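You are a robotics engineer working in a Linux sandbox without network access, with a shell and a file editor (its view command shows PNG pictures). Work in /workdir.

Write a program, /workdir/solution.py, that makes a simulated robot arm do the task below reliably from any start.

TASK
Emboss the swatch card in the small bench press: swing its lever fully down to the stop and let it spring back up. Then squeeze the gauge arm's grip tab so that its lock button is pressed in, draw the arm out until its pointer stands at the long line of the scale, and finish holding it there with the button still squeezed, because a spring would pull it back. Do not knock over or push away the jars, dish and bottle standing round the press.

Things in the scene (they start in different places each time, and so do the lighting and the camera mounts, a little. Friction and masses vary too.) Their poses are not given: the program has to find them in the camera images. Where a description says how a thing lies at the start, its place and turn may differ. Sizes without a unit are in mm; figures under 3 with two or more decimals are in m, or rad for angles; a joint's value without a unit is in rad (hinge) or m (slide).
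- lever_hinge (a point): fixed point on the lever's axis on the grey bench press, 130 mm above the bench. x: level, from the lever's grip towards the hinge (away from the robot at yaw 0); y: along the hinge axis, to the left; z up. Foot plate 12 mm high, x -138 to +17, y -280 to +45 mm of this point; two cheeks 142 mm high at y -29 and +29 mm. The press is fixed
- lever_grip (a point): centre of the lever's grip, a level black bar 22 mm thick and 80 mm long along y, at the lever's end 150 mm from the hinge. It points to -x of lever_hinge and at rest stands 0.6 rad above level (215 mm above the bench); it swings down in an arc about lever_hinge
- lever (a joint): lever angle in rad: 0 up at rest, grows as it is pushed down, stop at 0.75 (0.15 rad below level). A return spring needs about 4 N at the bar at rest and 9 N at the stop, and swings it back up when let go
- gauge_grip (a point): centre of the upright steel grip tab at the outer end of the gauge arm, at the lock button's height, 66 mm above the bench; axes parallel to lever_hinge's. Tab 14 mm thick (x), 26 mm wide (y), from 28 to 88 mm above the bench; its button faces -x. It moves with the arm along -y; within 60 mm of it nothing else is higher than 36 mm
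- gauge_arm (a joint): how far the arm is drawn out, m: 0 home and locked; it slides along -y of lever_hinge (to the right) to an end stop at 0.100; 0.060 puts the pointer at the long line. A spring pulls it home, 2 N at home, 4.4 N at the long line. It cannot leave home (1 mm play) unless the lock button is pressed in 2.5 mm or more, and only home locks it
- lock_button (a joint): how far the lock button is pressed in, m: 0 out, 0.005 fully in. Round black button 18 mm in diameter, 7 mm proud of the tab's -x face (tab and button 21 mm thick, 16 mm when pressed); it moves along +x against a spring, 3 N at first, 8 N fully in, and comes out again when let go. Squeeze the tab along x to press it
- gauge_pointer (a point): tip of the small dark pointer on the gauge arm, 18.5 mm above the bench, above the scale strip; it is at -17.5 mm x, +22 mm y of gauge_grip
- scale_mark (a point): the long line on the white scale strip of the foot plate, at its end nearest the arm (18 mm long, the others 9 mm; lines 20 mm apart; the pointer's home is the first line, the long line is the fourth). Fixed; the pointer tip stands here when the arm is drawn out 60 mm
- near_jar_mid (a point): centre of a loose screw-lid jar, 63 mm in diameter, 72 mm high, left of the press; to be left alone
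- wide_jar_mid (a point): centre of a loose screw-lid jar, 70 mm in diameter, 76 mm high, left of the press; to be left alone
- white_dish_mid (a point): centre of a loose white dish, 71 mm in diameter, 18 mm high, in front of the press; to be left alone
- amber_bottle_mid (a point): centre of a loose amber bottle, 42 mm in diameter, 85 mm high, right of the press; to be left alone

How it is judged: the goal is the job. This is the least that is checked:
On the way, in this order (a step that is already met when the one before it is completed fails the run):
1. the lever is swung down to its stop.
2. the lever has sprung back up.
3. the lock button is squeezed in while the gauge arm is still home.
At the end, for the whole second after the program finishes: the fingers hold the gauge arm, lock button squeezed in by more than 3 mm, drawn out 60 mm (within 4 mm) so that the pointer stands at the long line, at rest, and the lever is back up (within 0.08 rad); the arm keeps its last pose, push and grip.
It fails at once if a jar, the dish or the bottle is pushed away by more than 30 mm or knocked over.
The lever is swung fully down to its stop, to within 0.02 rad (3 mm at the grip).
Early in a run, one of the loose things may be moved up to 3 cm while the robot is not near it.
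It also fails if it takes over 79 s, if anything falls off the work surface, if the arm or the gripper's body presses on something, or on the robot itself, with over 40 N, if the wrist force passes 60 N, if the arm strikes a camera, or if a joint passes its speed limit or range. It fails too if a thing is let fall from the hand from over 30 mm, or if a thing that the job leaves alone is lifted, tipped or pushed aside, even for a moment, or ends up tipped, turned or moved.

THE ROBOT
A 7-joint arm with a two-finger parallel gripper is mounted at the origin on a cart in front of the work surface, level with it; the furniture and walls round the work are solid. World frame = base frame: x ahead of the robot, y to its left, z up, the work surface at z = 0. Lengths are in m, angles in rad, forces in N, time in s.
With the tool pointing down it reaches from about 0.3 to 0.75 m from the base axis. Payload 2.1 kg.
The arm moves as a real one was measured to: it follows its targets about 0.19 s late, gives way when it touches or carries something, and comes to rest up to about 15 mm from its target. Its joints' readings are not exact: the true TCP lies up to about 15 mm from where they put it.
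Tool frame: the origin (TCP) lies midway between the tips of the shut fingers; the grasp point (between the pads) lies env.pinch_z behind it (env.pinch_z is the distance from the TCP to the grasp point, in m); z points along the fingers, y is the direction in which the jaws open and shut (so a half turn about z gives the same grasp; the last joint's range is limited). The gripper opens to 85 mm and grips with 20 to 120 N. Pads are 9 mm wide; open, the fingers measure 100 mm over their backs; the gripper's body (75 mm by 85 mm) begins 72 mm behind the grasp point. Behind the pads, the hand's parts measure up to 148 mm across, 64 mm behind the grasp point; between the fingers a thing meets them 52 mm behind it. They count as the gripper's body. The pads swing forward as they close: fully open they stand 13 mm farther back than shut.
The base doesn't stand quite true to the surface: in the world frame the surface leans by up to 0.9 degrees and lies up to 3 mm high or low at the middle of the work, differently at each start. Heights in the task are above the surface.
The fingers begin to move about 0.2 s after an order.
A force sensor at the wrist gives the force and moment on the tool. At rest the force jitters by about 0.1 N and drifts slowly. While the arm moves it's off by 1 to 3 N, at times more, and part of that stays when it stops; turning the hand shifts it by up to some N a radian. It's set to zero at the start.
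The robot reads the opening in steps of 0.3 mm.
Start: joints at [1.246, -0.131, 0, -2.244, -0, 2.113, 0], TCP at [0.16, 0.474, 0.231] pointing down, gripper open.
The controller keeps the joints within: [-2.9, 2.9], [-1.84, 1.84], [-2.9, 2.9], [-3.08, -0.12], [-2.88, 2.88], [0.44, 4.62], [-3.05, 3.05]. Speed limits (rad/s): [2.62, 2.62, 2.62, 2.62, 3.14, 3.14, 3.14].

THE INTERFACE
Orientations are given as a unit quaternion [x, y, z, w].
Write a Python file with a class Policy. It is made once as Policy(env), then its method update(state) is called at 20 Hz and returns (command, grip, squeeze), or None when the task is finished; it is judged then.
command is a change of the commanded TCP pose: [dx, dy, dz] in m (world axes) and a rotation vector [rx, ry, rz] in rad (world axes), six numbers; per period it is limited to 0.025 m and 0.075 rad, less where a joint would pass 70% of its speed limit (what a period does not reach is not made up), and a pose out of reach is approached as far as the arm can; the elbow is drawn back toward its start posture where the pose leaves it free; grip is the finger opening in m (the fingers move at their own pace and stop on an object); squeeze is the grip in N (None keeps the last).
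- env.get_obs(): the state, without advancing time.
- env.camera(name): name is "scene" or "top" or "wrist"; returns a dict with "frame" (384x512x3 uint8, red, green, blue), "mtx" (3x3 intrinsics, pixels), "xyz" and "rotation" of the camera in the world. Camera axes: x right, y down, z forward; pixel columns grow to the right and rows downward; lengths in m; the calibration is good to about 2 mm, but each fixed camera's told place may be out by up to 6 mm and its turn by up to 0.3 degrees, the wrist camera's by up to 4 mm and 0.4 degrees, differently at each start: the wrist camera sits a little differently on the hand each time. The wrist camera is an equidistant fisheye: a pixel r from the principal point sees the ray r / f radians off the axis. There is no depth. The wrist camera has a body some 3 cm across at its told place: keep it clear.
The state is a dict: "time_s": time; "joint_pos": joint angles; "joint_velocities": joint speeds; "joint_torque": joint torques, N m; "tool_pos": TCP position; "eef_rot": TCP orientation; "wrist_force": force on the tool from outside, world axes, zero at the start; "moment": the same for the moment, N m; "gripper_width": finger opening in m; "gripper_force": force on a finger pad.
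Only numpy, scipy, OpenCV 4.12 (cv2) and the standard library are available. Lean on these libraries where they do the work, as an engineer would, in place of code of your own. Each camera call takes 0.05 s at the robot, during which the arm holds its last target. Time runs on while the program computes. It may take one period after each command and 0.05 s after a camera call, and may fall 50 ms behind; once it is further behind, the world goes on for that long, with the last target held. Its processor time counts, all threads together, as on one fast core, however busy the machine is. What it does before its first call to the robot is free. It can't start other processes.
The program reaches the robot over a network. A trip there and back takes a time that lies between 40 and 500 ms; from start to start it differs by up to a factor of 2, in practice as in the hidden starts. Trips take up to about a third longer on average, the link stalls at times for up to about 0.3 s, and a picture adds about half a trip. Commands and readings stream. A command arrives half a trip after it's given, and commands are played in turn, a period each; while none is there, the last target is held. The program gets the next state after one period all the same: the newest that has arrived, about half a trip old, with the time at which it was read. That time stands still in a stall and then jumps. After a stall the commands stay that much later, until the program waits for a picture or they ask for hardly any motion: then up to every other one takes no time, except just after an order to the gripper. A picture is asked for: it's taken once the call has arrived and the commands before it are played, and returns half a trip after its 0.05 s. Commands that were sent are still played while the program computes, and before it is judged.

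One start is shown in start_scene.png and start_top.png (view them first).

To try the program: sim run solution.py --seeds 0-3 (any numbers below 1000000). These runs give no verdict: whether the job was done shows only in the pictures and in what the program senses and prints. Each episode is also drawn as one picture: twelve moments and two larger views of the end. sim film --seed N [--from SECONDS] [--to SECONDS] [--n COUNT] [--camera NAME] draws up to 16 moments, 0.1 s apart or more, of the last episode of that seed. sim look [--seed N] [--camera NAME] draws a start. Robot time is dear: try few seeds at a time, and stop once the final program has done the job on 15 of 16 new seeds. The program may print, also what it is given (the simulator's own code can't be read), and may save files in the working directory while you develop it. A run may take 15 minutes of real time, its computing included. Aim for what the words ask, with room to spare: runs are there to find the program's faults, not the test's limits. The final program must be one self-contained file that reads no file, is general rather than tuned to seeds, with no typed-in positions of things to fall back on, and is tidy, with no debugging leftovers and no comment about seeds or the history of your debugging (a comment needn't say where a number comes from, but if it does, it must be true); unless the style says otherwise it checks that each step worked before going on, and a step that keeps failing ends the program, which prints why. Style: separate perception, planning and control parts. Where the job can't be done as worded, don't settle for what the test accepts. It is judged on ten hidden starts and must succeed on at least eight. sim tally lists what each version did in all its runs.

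```bash
cd /workdir; ls -la; sim --help; nproc; python3 -V
```

View /workdir/start_scene.png

View /workdir/start_top.png

```text
total 548
drwxr-xr-x  3 agent agent   4096 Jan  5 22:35 .
drwxr-xr-x 23 root  root    4096 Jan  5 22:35 ..
drwxr-xr-x  2 agent agent   4096 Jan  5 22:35 pics
-rw-r--r--  1 agent agent 256101 Jan  1  1970 start_scene.png
-rw-r--r--  1 agent agent 286800 Jan  1  1970 start_top.png
usage: sim [-h] {run,look,film,tally} ...

positional arguments:
  {run,look,film,tally}

options:
  -h, --help            show this help message and exit
4
Python 3.13.15
```

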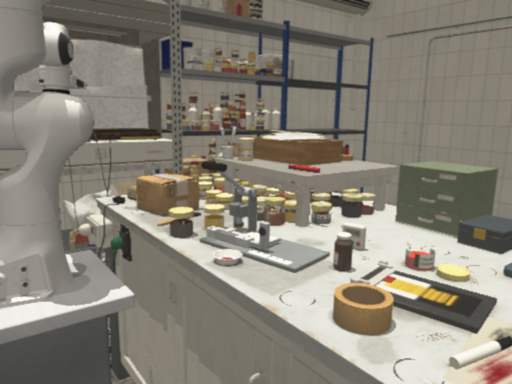

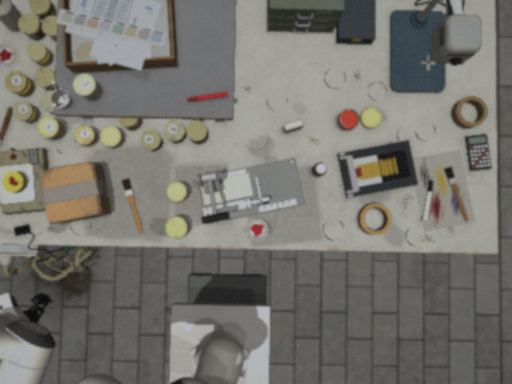

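```bash
cd /workdir; for c in run look film tally; do sim $c --help; done; ls pics; sim look --seed 1; sim look --seed 1 --camera wrist; python3 -c "import cv2,scipy,numpy;print(cv2.__version__,scipy.__version__,numpy.__version__)"; python3 -c "import matplotlib"
```

```text
usage: sim run [-h] [--seeds SEEDS] [--film] program

positional arguments:
  program

options:
  -h, --help     show this help message and exit
  --seeds SEEDS
  --film
usage: sim look [-h] [--seed SEED] [--camera CAMERA]

options:
  -h, --help       show this help message and exit
  --seed SEED
  --camera CAMERA
usage: sim film [-h] [--seed SEED] [--from START] [--to STOP] [--n N]
                [--camera CAMERA]

options:
  -h, --help       show this help message and exit
  --seed SEED
  --from START
  --to STOP
  --n N
  --camera CAMERA
usage: sim tally [-h] [program]

positional arguments:
  program

options:
  -h, --help  show this help message and exit
picture: /workdir/pics/look_1.png
picture: /workdir/pics/look_2.png
4.12.0 1.16.1 2.3.5
Traceback (most recent call last):
  File "<string>", line 1, in <module>
    import matplotlib
ModuleNotFoundError: No module named 'matplotlib'
```

View /workdir/pics/look_1.png

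View /workdir/pics/look_2.png

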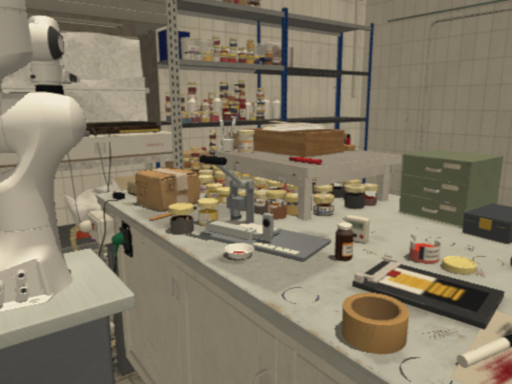

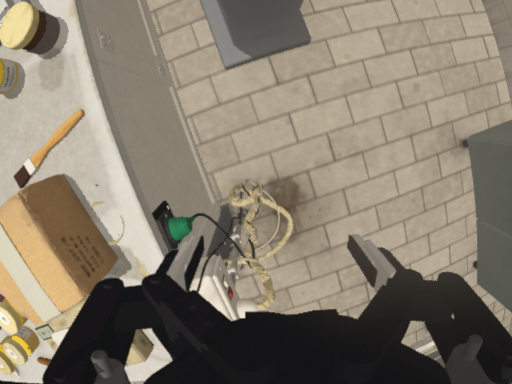

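```bash
cd /workdir; for s in 2 3 4 5 6 7 8 9 10 11 12 13; do sim look --seed $s --camera top; done
mkdir -p data dev
cat > dev/probe0.py <<'E'
import numpy as np, pickle, time
class Policy:
    def __init__(s, env):
        s.env=env
        print([a for a in dir(env) if not a.startswith('_')], env.pinch_z)
    def update(s, st):
        print(st)
        d={n:s.env.camera(n) for n in ('scene','top','wrist')}
        for n in d: print(n,{k:v for k,v in d[n].items() if k!='frame'})
        print(s.env.get_obs()['time_s'])
        pickle.dump((st,d),open('data/p0.pkl','wb'))
        return None
E
sim run dev/probe0.py --seeds 1
python3 -c "
import cv2,numpy as np
im=[cv2.resize(cv2.imread(f'pics/look_{i}.png')[110:270,140:360],None,fx=2,fy=2,interpolation=cv2.INTER_CUBIC) for i in range(3,15)]
cv2.imwrite('pics/m.png',np.vstack([np.hstack(im[i:i+3]) for i in range(0,12,3)]))"
```

View /workdir/pics/m.png

```text
picture: /workdir/pics/look_3.png
picture: /workdir/pics/look_4.png
picture: /workdir/pics/look_5.png
picture: /workdir/pics/look_6.png
picture: /workdir/pics/look_7.png
picture: /workdir/pics/look_8.png
picture: /workdir/pics/look_9.png
picture: /workdir/pics/look_10.png
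picture: /workdir/pics/look_11.png
picture: /workdir/pics/look_12.png
picture: /workdir/pics/look_13.png
picture: /workdir/pics/look_14.png
seed 1: ran (2.21 s)
  peaks (forces smoothed over 0.04 s; joint_speed as a share of its limit): {'wrist_N': 0.03, 'joint_speed': 0.0}
  printed:
    ['IKError', 'camera', 'get_obs', 'pinch_z'] 0.0187
    {'time_s': 0.0, 'joint_pos': array([ 1.24600265e+00, -1.30946804e-01,  2.62337041e-06, -2.24519271e+00,
            4.07021637e-06,  2.11244946e+00, -6.14724098e-06]), 'joint_velocities': array([-0.00130483, -0.00027225,  0.00148847,  0.00081808,  0.00096232,
            0.00101659,  0.00100202]), 'joint_torque': array([ -0.35235669, -26.41319502,  -0.4481907 ,  23.39954078,
             0.72324812,   2.44564043,   0.06111782]), 'tool_pos': array([0.15934196, 0.47322741, 0.23053432]), 'eef_rot': array([ 8.12128651e-01,  5.83477718e-01, -7.30392459e-04,  5.22813181e-04]), 'wrist_force': array([0., 0., 0.]), 'moment': array([ 0.00203435, -0.0046545 ,  0.00137708]), 'gripper_force': 0.0, 'gripper_width': 0.085324}
    scene {'mtx': array([[400.63622275,   0.        , 261.75738376],
           [  0.        , 400.63622275, 188.5373737 ],
           [  0.        ,   0.        ,   1.        ]]), 'xyz': array([-0.07868273, -0.88261724,  0.37000031]), 'rotation': array([ 0.7387863 , -0.25199746,  0.19409488, -0.59415423])}
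    top {'mtx': array([[510.88645008,   0.        , 248.29971277],
           [  0.        , 510.88645008, 183.38065894],
           [  0.        ,   0.        ,   1.        ]]), 'xyz': array([ 0.45320344, -0.05436777,  1.66833025]), 'rotation': array([-0.70020821,  0.71375385, -0.01331182,  0.00931105])}
    wrist {'mtx': array([[297.31863964,   0.        , 257.52594566],
           [  0.        , 297.31863964, 189.97649736],
           [  0.        ,   0.        ,   1.        ]]), 'xyz': array([0.15022623, 0.40202888, 0.40043779]), 'rotation': array([0.15987313, 0.97911041, 0.12400185, 0.02017261])}
    0.8167
1 run
```

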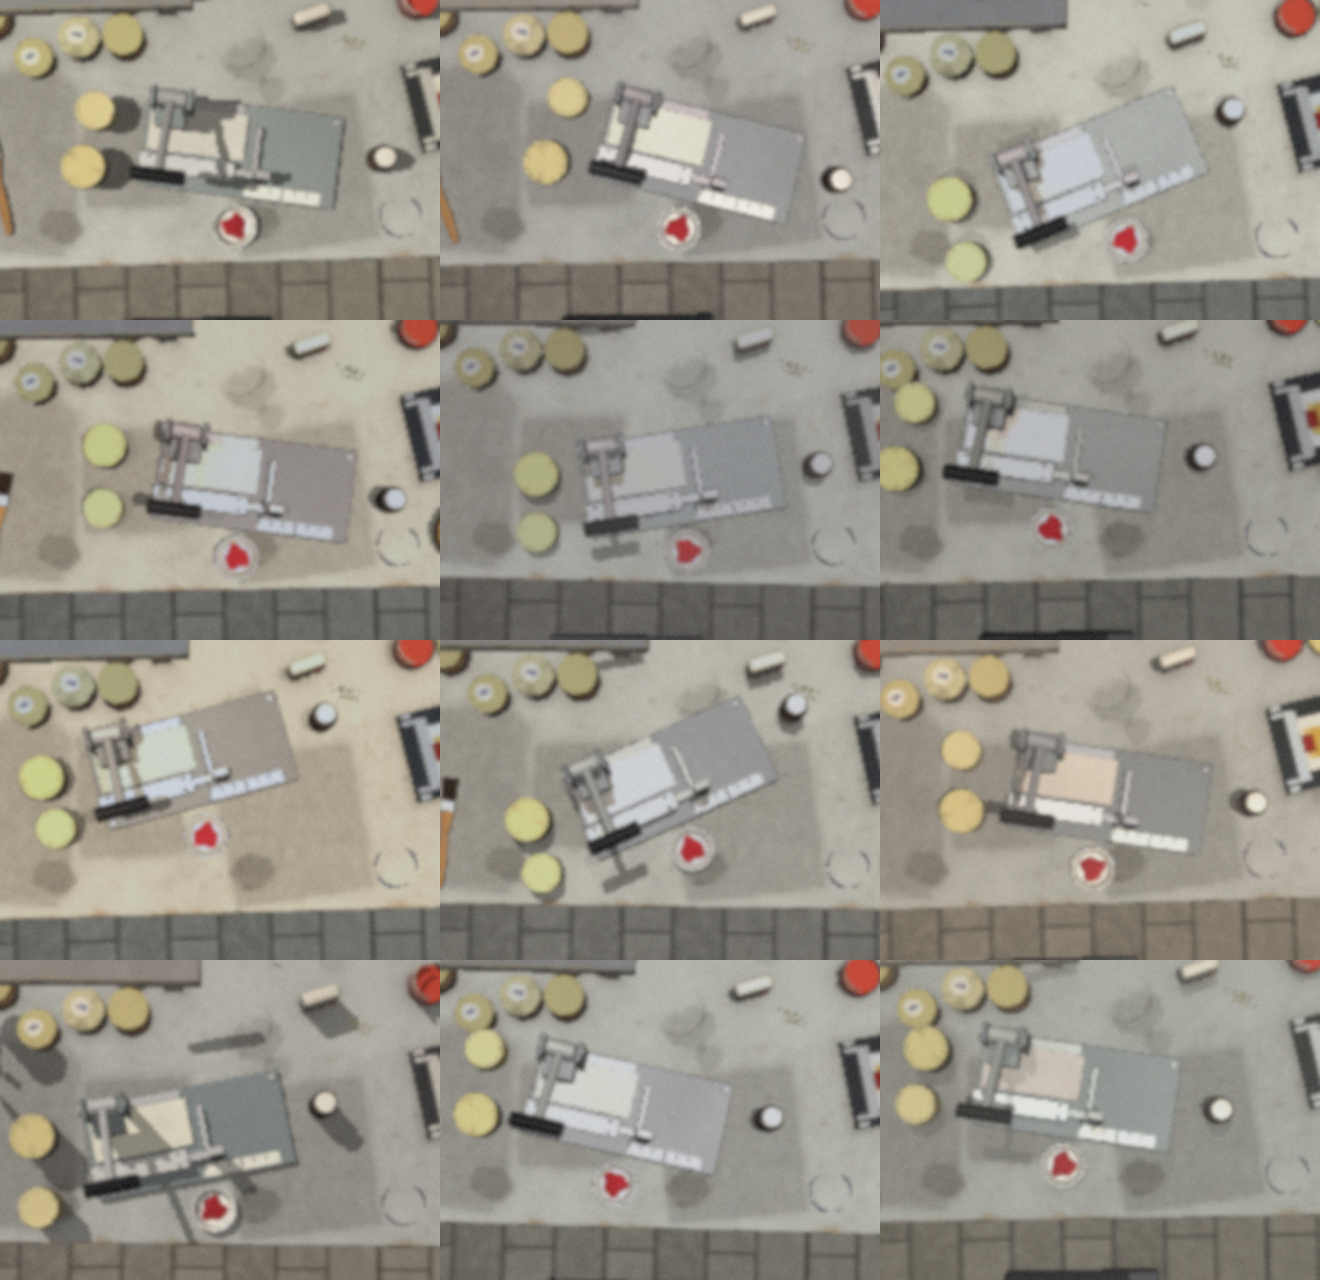

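```bash
cd /workdir; cat > dev/a.py <<'E'
import pickle,numpy as np,cv2
from scipy.spatial.transform import Rotation as R
st,d=pickle.load(open('data/p0.pkl','rb'))
Rt=R.from_quat(st['eef_rot']);w=d['wrist']
print(Rt.as_matrix().round(3))
print(Rt.inv().apply(w['xyz']-st['tool_pos']),(Rt.inv()*R.from_quat(w['rotation'])).as_matrix().round(3))
c=d['top'];im=c['frame'][:,:,::-1]
cv2.imwrite('pics/m.png',cv2.resize(im[130:260,160:340],None,fx=6,fy=6,interpolation=cv2.INTER_CUBIC))
def bp(u,v,z):
    r=R.from_quat(c['rotation']).apply(np.linalg.inv(c['mtx'])@[u,v,1]);return c['xyz']+r*(z-c['xyz'][2])/r[2]
for p in [(250,245,0),(200,118,.2),(230,118,.2),(210,200,.215),(210,160,.13)]:print(p,bp(*p))
E
python3 dev/a.py
```

View /workdir/pics/m.png

```text
[[ 0.319  0.948 -0.001]
 [ 0.948 -0.319 -0.002]
 [-0.002 -0.    -1.   ]]
[-0.07069019  0.01408026 -0.16977679] [[-0.001  0.968  0.251]
 [-1.    -0.001 -0.   ]
 [-0.    -0.251  0.968]]
(250, 245, 0) [ 0.3057801  -0.06599354  0.        ]
(200, 118, 0.2) [0.69152528 0.07260717 0.2       ]
(230, 118, 0.2) [ 0.68993387 -0.01394223  0.2       ]
(210, 200, 0.215) [0.45446456 0.04670449 0.215     ]
(210, 160, 0.13) [0.57509398 0.05058503 0.13      ]
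```

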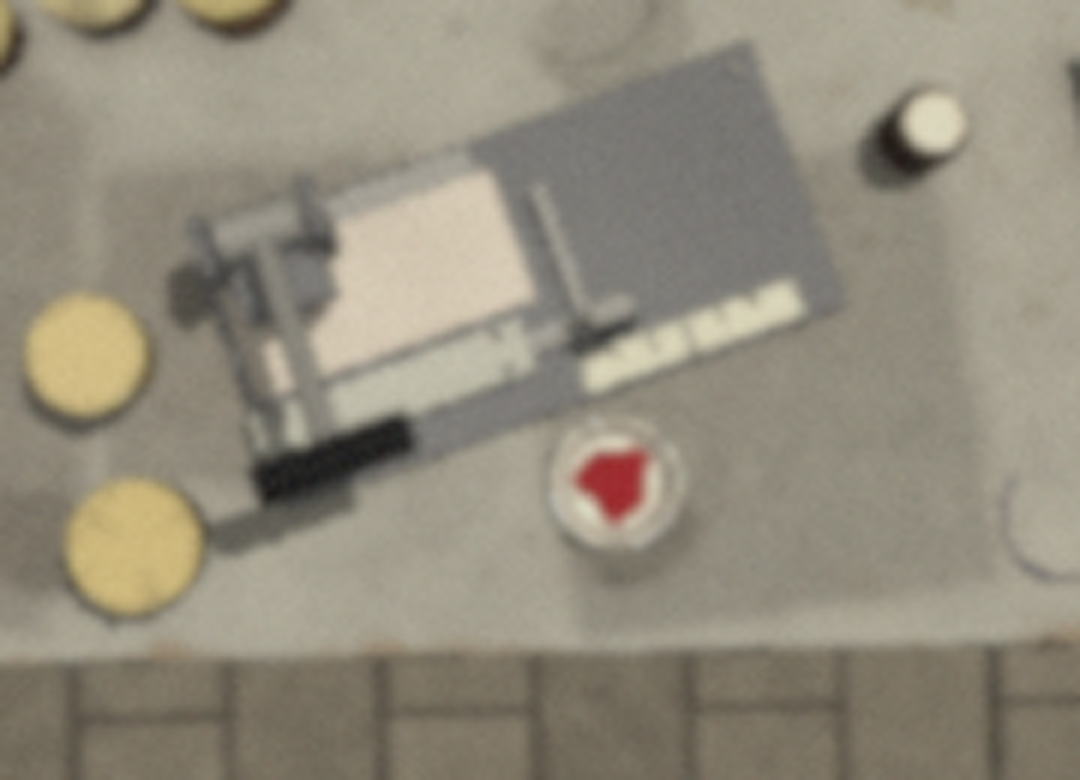

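```bash
cd /workdir; cat > dev/probe1.py <<'E'
import numpy as np, pickle
from scipy.spatial.transform import Rotation as R
class Policy:
    def __init__(s, env):
        s.env=env; s.g=s.run(); s.log=[]; s.pics=[]; s.grip=0.085
    def update(s, st):
        s.st=st
        try: c=next(s.g)
        except StopIteration:
            pickle.dump((s.log,s.pics),open('data/p1.pkl','wb')); return None
        s.log.append((st,s.p.copy(),s.r.as_quat()))
        return c,s.grip,30
    def move(s,p,r,T):
        p0,r0=s.p.copy(),s.r; rv=(r*r0.inv()).as_rotvec(); n=int(T*20); a0=0
        for i in range(1,n+1):
            a=.5-.5*np.cos(np.pi*i/n); s.p=p0+a*(p-p0); s.r=R.from_rotvec(rv*a)*r0
            yield np.r_[(a-a0)*(p-p0),(a-a0)*rv]; a0=a
    def wait(s,T):
        for i in range(int(T*20)): yield np.zeros(6)
    def shot(s):
        c=s.env.camera('wrist'); s.pics.append((c,s.env.get_obs()))
    def run(s):
        s.p=s.st['tool_pos'].copy(); s.r=R.from_quat(s.st['eef_rot'])
        Y=R.from_euler('z',19,degrees=True); H=np.array([.553,.071,0])
        r=Y*R.from_matrix([[0,1,0],[1,0,0],[0,0,-1]])
        W=lambda *p:H+Y.apply(p)
        yield from s.move(np.array([.25,.42,.32]),s.r,1)
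        for p,T,g in [((-.124,-.02,.30),2.5,.085),((-.124,-.02,.26),1,.010),((-.10,-.15,.26),1.2,0),((-.10,-.15,.16),1.2,.05),((-.10,-.15,.115),1,.05)]:
            s.grip=g
            yield from s.move(W(*p),r,T); yield from s.wait(1.2); s.shot()
            print(s.st['time_s'],(s.st['tool_pos']-s.p).round(4),(R.from_quat(s.st['eef_rot'])*s.r.inv()).as_rotvec().round(4),s.st['wrist_force'].round(2),s.st['gripper_width'])
E
sim run dev/probe1.py --seeds 1
cat > dev/a.py <<'E'
import pickle,numpy as np,cv2
from scipy.spatial.transform import Rotation as R
log,pics=pickle.load(open('data/p1.pkl','rb'))
for i,(w,st) in enumerate(pics):
    Rt=R.from_quat(st['eef_rot'])
    print(Rt.inv().apply(w['xyz']-st['tool_pos']),(Rt.inv()*R.from_quat(w['rotation'])).as_rotvec())
    cv2.imwrite(f'pics/w{i}.png',cv2.resize(w['frame'][:,:,::-1],None,fx=2.5,fy=2.5,interpolation=cv2.INTER_CUBIC))
for st,p,q in log[90:190:2]: print(round(st['time_s'],2),(p*1e3).round(1),((st['tool_pos']-p)*1e3).round(1),st['wrist_force'].round(1))
E
python3 dev/a.py
```

View /workdir/pics/w0.png

View /workdir/pics/w1.png

View /workdir/pics/w3.png

View /workdir/pics/w4.png

```text
seed 1: ran (16.85 s)
  peaks (forces smoothed over 0.04 s; joint_speed as a share of its limit): {'wrist_N': 1.02, 'joint_speed': 0.3}
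  printed:
    4.6167 [-0.0073 -0.002  -0.003 ] [-0.0094  0.011  -0.0108] [ 0.1   0.72 -0.45] 0.084992
    7.15 [-0.0033 -0.0025  0.0011] [-0.0134  0.0149 -0.0113] [0.39 0.74 0.16] 0.00996
    9.875 [-0.0058 -0.0009 -0.0032] [-0.0125  0.0068 -0.0113] [0.25 0.77 0.32] 0.0
    12.6083 [-0.0035 -0.0016 -0.0008] [-0.0115  0.0209 -0.01  ] [0.39 0.42 0.05] 0.050131999999999996
    15.1333 [-0.0035 -0.0013 -0.0001] [-0.0105  0.0201 -0.0093] [0.24 0.64 0.06] 0.050131999999999996
seed 1 drawn, picture: /workdir/pics/film_2_1.png
1 run
[-0.07066825  0.01403039 -0.16977249] [-0.19946768  0.19944084 -1.56274509]
[-0.07068022  0.01407168 -0.16978689] [-0.19904628  0.19936839 -1.56269574]
[-0.07069163  0.01408601 -0.16970767] [-0.19903196  0.19955661 -1.56267042]
[-0.07069582  0.01407691 -0.16978249] [-0.19893804  0.19937255 -1.5626762 ]
[-0.07068888  0.0140791  -0.16978083] [-0.19886204  0.19939387 -1.56269296]
4.42 [442.3  11.7 300. ] [-7.4 -1.8 -3.1] [ 0.2  0.8 -0.1]
4.52 [442.3  11.7 300. ] [-7.3 -2.  -3. ] [ 0.2  0.8 -0.4]
4.62 [442.3  11.7 299.8] [-7.3 -2.  -2.7] [ 0.1  0.7 -0.4]
5.03 [442.3  11.7 297.8] [-7.3 -2.2 -0.9] [ 0.1  0.7 -0.2]
5.14 [442.3  11.7 294.1] [-7.2 -2.3  2.6] [0.3 0.6 0. ]
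5.22 [442.3  11.7 289.1] [-7.2 -2.4  7.6] [0.1 0.9 0.1]
5.34 [442.3  11.7 283.1] [-7.1 -2.3 13.5] [ 0.2  0.8 -0.2]
5.44 [442.3  11.7 276.9] [-6.5 -2.2 19.4] [0.2 0.6 0.4]
5.54 [442.3  11.7 270.9] [-5.4 -2.3 24.1] [0.8 0.8 0.5]
5.62 [442.3  11.7 265.9] [-4.3 -2.4 26.8] [-0.1  0.7  0.4]
5.73 [442.3  11.7 262.2] [-3.3 -2.4 25.1] [0.2 1.  0.5]
5.83 [442.3  11.7 260.2] [-2.9 -2.4 21.1] [ 0.3  0.3 -0. ]
5.94 [442.3  11.7 260. ] [-2.8 -2.4 13.6] [ 0.   0.8 -0.1]
6.03 [442.3  11.7 260. ] [-2.9 -2.5  8.3] [0.3 0.  0.3]
6.14 [442.3  11.7 260. ] [-3.1 -2.5  3.5] [ 0.1  0.8 -0.4]
6.24 [442.3  11.7 260. ] [-3.2 -2.6  1. ] [ 0.1  0.7 -0.1]
6.33 [442.3  11.7 260. ] [-3.2 -2.6  0.1] [-0.3  1.1 -0.3]
6.44 [442.3  11.7 260. ] [-3.2 -2.6  0.3] [ 0.   0.9 -0.2]
6.54 [442.3  11.7 260. ] [-3.1 -2.6  0.5] [-0.1  0.8 -0.1]
6.64 [442.3  11.7 260. ] [-3.2 -2.5  0.8] [0.1 0.8 0. ]
6.74 [442.3  11.7 260. ] [-3.2 -2.5  0.9] [0.2 0.7 0.1]
6.83 [442.3  11.7 260. ] [-3.2 -2.5  1.1] [0.2 0.8 0.3]
6.92 [442.3  11.7 260. ] [-3.3 -2.5  1.1] [ 0.1  0.9 -0.1]
7.04 [442.3  11.7 260. ] [-3.3 -2.5  1.1] [ 0.3  0.9 -0. ]
7.15 [442.5  11.2 260. ] [-3.6 -2.   1.1] [0.4 0.7 0.2]
7.58 [444.7   7.3 260. ] [-5.8  1.8  1. ] [0.2 0.6 0.1]
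7.67 [ 4.49e+02 -2.00e-01  2.60e+02] [-10.    9.3   1. ] [0.3 0.7 0. ]
7.78 [455.  -10.8 260. ] [-16.   19.9   1. ] [0.4 0.8 0. ]
7.87 [462.3 -23.8 260. ] [-23.3  32.6   0.9] [0.2 0.9 0.2]
7.97 [470.5 -38.3 260. ] [-30.7  45.    0.6] [0.8 1.  0.4]
8.09 [479.  -53.3 260. ] [-37.4  53.7  -0.7] [-0.   1.1  0.3]
8.17 [487.2 -67.9 260. ] [-43.5  62.   -1.4] [ 0.3  1.  -0.2]
8.28 [494.6 -80.9 260. ] [-45.5  62.9  -1.6] [-0.6  0.8  0. ]
8.38 [500.6 -91.5 260. ] [-44.8  59.6  -1.3] [0.  0.8 1. ]
8.47 [504.8 -99.  260. ] [-41.3  52.   -0.9] [ 0.7  0.7 -0.5]
8.59 [ 507.  -102.9  260. ] [-34.2  38.5  -0.9] [ 0.2  0.9 -0.1]
8.68 [ 507.3 -103.4  260. ] [-27.3  26.7  -1.1] [ 0.5  0.3 -0.4]
8.78 [ 507.3 -103.4  260. ] [-20.2  15.2  -1.6] [ 0.8  0.4 -0.2]
8.88 [ 507.3 -103.4  260. ] [-14.3   6.7  -2.3] [ 0.4 -0.3  0.1]
8.98 [ 507.3 -103.4  260. ] [-10.1   1.3  -3.1] [ 0.5  0.3 -0.3]
9.08 [ 507.3 -103.4  260. ] [-7.7 -1.1 -3.7] [ 0.9 -0.  -0.2]
9.18 [ 507.3 -103.4  260. ] [-6.6 -1.6 -4. ] [0.8 0.1 0.1]
9.28 [ 507.3 -103.4  260. ] [-6.1 -1.3 -3.8] [0.5 0.8 0. ]
9.38 [ 507.3 -103.4  260. ] [-5.9 -0.9 -3.5] [-0.   0.5  0.1]
9.48 [ 507.3 -103.4  260. ] [-5.8 -0.7 -3.4] [0.4 0.7 0.2]
9.59 [ 507.3 -103.4  260. ] [-5.8 -0.7 -3.3] [0.4 0.6 0.2]
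9.68 [ 507.3 -103.4  260. ] [-5.8 -0.8 -3.3] [0.3 0.6 0. ]
9.78 [ 507.3 -103.4  260. ] [-5.8 -0.9 -3.2] [0.5 0.5 0. ]
9.88 [ 507.3 -103.4  259.6] [-5.8 -0.9 -2.7] [0.2 0.8 0.3]
10.33 [ 507.3 -103.4  256.2] [-5.8 -1.   0.8] [ 0.3  0.6 -0. ]
```

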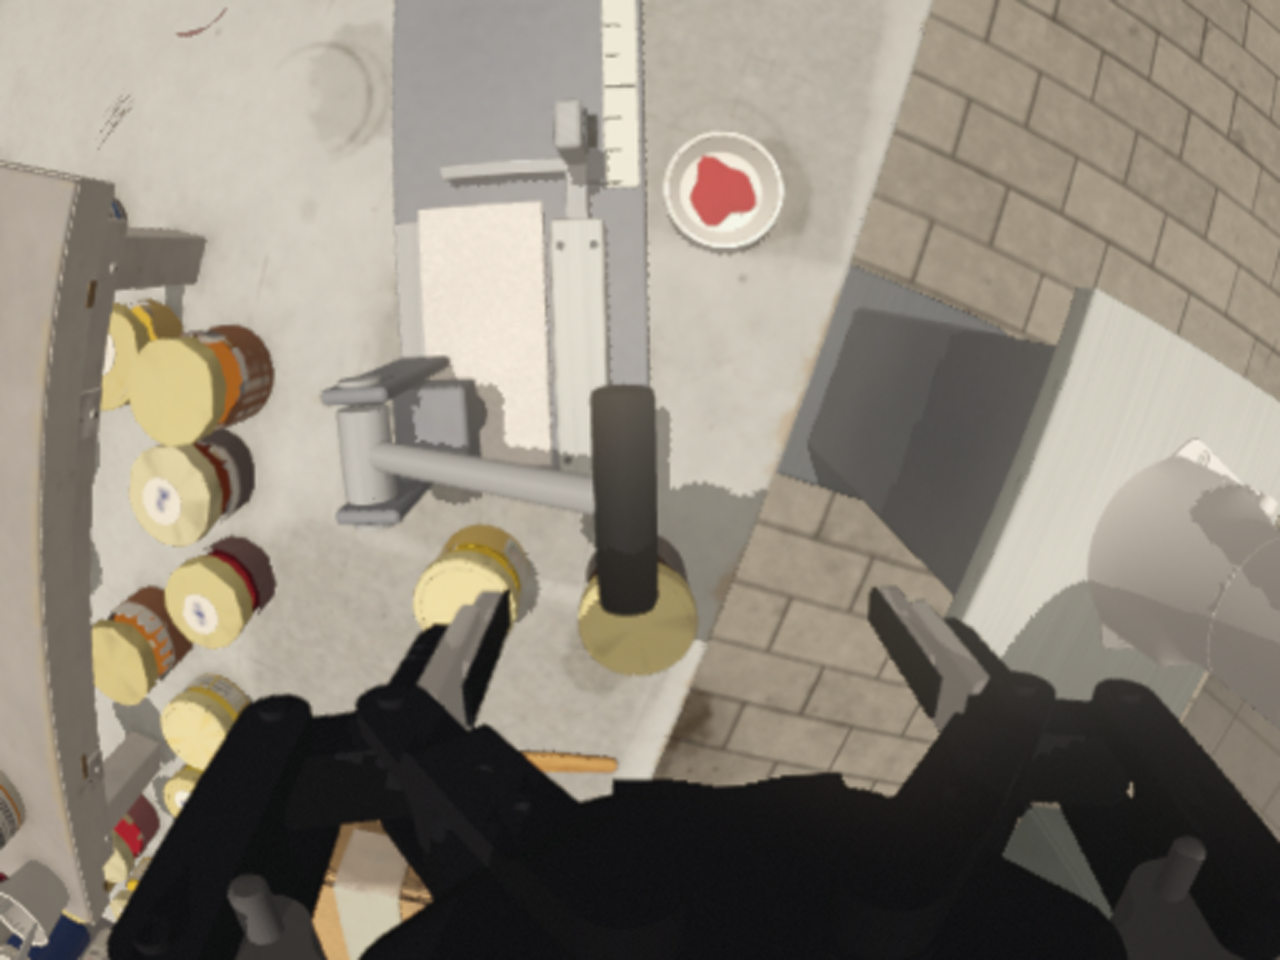

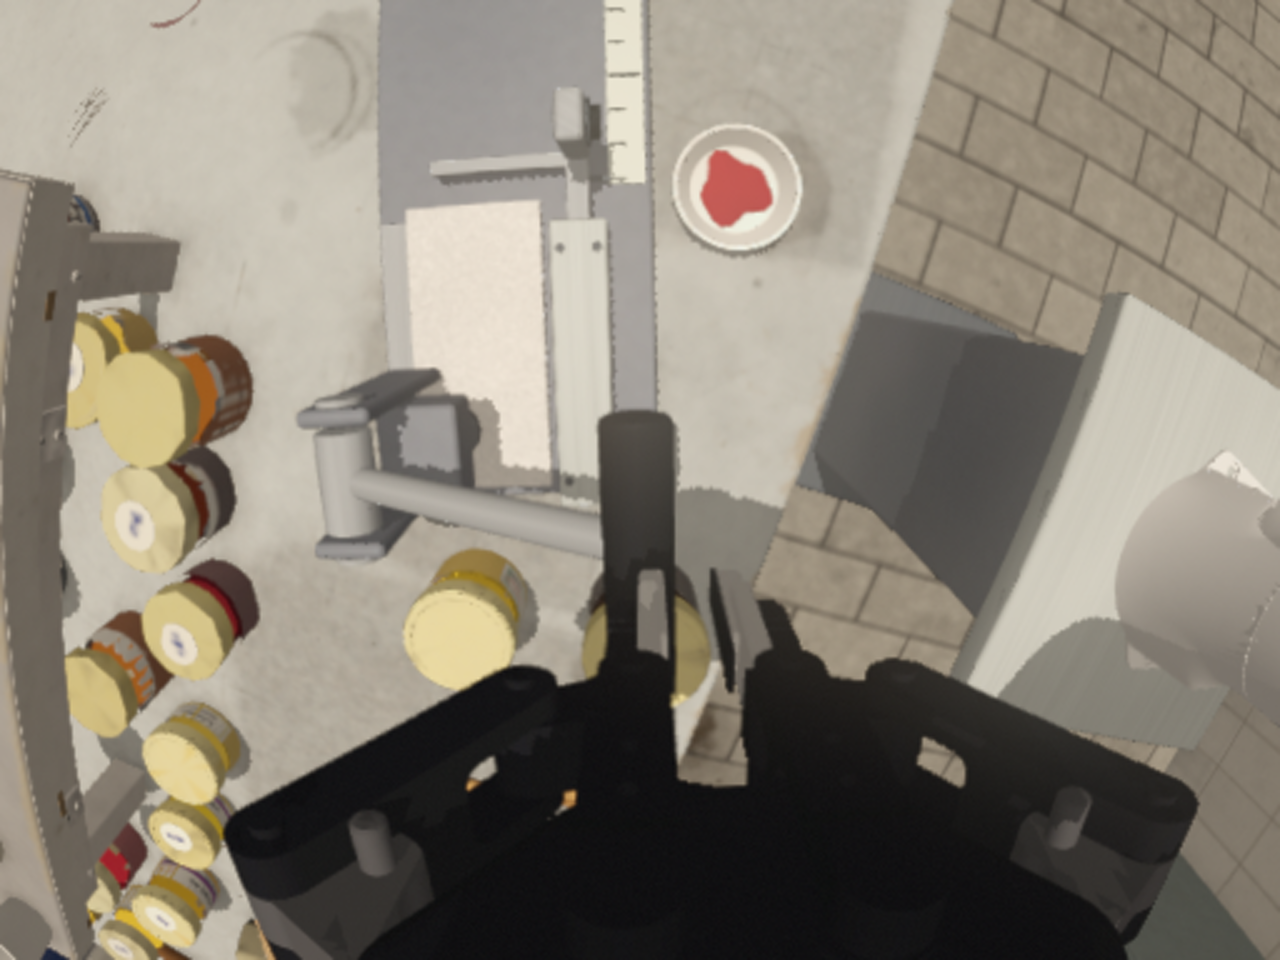

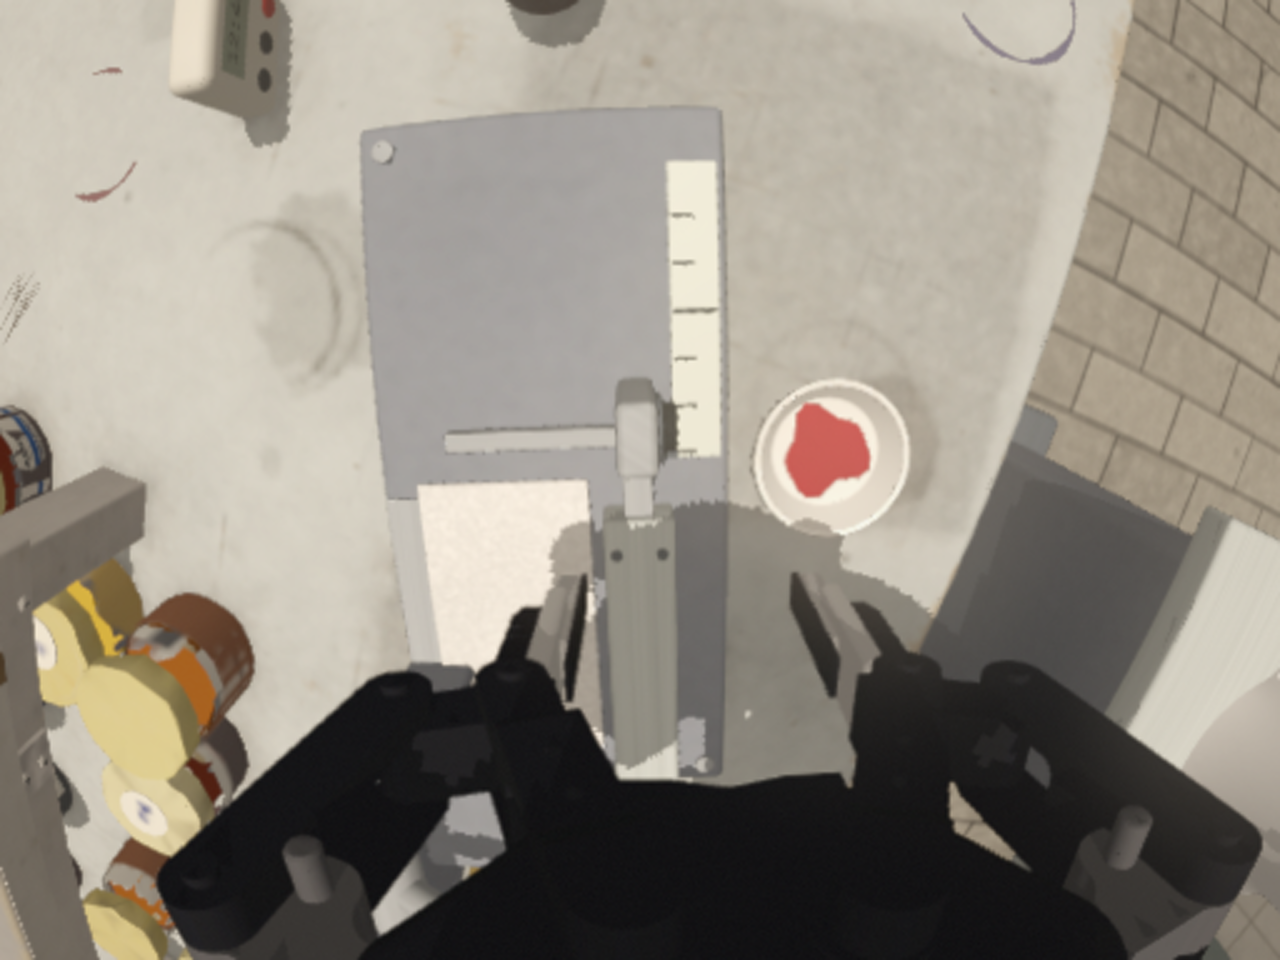

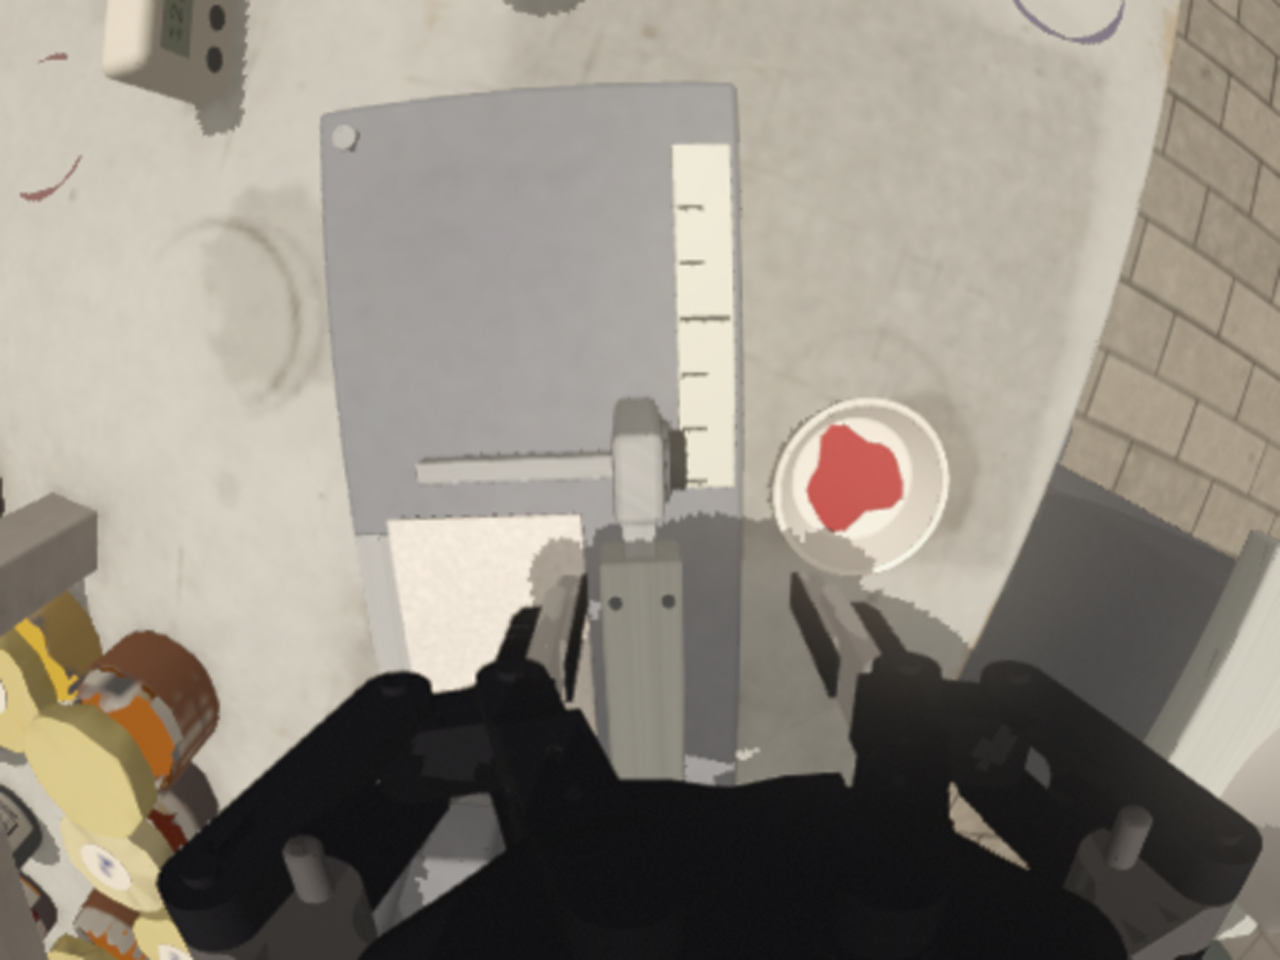

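```bash
cd /workdir; cat > dev/geo.py <<'E'
import pickle,numpy as np,cv2
from scipy.spatial.transform import Rotation as R
from scipy.optimize import least_squares
from scipy.ndimage import map_coordinates
def proj(K,P):
    r=np.hypot(P[...,0],P[...,1]); s=np.arctan2(r,P[...,2])/np.maximum(r,1e-9)*K[0,0]
    return P[...,:2]*s[...,None]+K[:2,2]
def pr(K,x,P): return proj(K,P@R.from_rotvec(x[:3]).as_matrix().T+x[3:])
def init(c):
    Rc=R.from_quat(c['rotation']).inv(); return np.r_[(Rc*R.from_euler('z',19,degrees=True)).as_rotvec(),Rc.apply(np.array([.553,.071,0])-c['xyz'])*1e3]
def fit(c,x,segs,rs=(10,6,3,3)):
    K=c['mtx'];g=cv2.GaussianBlur(c['frame'].astype('f4').mean(2),(0,0),.7)
    P=[];D=[]
    for a,b in segs:
        a=np.array(a,float);b=np.array(b,float);L=np.linalg.norm(b-a)
        for t in np.arange(4,L-3,3):P.append(a+(b-a)*t/L);D.append((b-a)/L)
    P=np.array(P);D=np.array(D)
    for r in rs:
        u=pr(K,x,P);t=pr(K,x,P+D)-u;t/=np.linalg.norm(t,axis=1)[:,None];n=t[:,::-1]*[1,-1]
        o=np.arange(-r,r+.01,.1);q=u[:,None]+o[None,:,None]*n[:,None]
        v=map_coordinates(g,[q[...,1],q[...,0]],order=3,mode='nearest');d=abs(np.gradient(v,axis=1))*10
        k=d.argmax(1);ok=(d.max(1)>5)&(u[:,1]>3)&(u[:,1]<225);m=u+o[k,None]*n
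        s=least_squares(lambda x:((pr(K,x,P)-m)*n).sum(1)[ok],x,loss='cauchy',f_scale=.5,x_scale=[.01]*3+[2]*3);x=s.x
    print(ok.sum(),np.median(abs(s.fun)))
    return x
def rect(c,x,z,xr=(-150,30),yr=(-295,-60),k=5):
    Y,X=np.meshgrid(np.arange(yr[0],yr[1],1/k),np.arange(xr[0],xr[1],1/k))
    u=pr(c['mtx'],x,np.dstack([X,Y,X*0+z])).astype('f4')
    im=cv2.remap(np.ascontiguousarray(c['frame'][:,:,::-1]),u[...,0],u[...,1],cv2.INTER_CUBIC)
    for a in range(xr[0]//10*10,xr[1],10):
        cv2.putText(im,str(a),(0,(a-xr[0])*k),0,.4,(255,0,0))
        for b in range(yr[0]//10*10,yr[1],10):
            cv2.circle(im,((b-yr[0])*k,(a-xr[0])*k),1,(0,0,255),-1);cv2.putText(im,str(b),((b-yr[0])*k-15,10),0,.35,(255,0,0))
    return im
if __name__=='__main__':
    log,pics=pickle.load(open('data/p1.pkl','rb'))
    c=pics[3][0]
    P=np.array([[17,-280,12],[-138,-280,12],[-138,45,12.]]);U=(np.array([[361,130],[721,107],[721,774]])+.5)/2.5-.5
    x0=init(c)
    x=least_squares(lambda x:np.r_[(pr(c['mtx'],x,P)-U).ravel(),(x-x0)[:3]*30],x0).x
    print(x-x0)
    segs=[([17,-280,12],[-138,-280,12]),([17,-280,12],[17,-130,12]),([-138,-280,12],[-138,45,12])]
    x=fit(c,x,segs,(2,2));print(x-x0)
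    cv2.imwrite('pics/m.png',rect(c,x,12))
E
python3 dev/geo.py
```

View /workdir/pics/m.png

View /workdir/pics/w2.png

```text
[ 2.75671461e-02 -5.91522774e-03  2.01053709e-02 -6.77935164e+00
 -1.74997091e+01 -3.58405217e+00]
165 0.1568751112007384
[ 2.83501187e-02  9.53995182e-03  4.15820177e-02 -8.52607243e+00
 -2.02407484e+01  2.73617228e+00]
```

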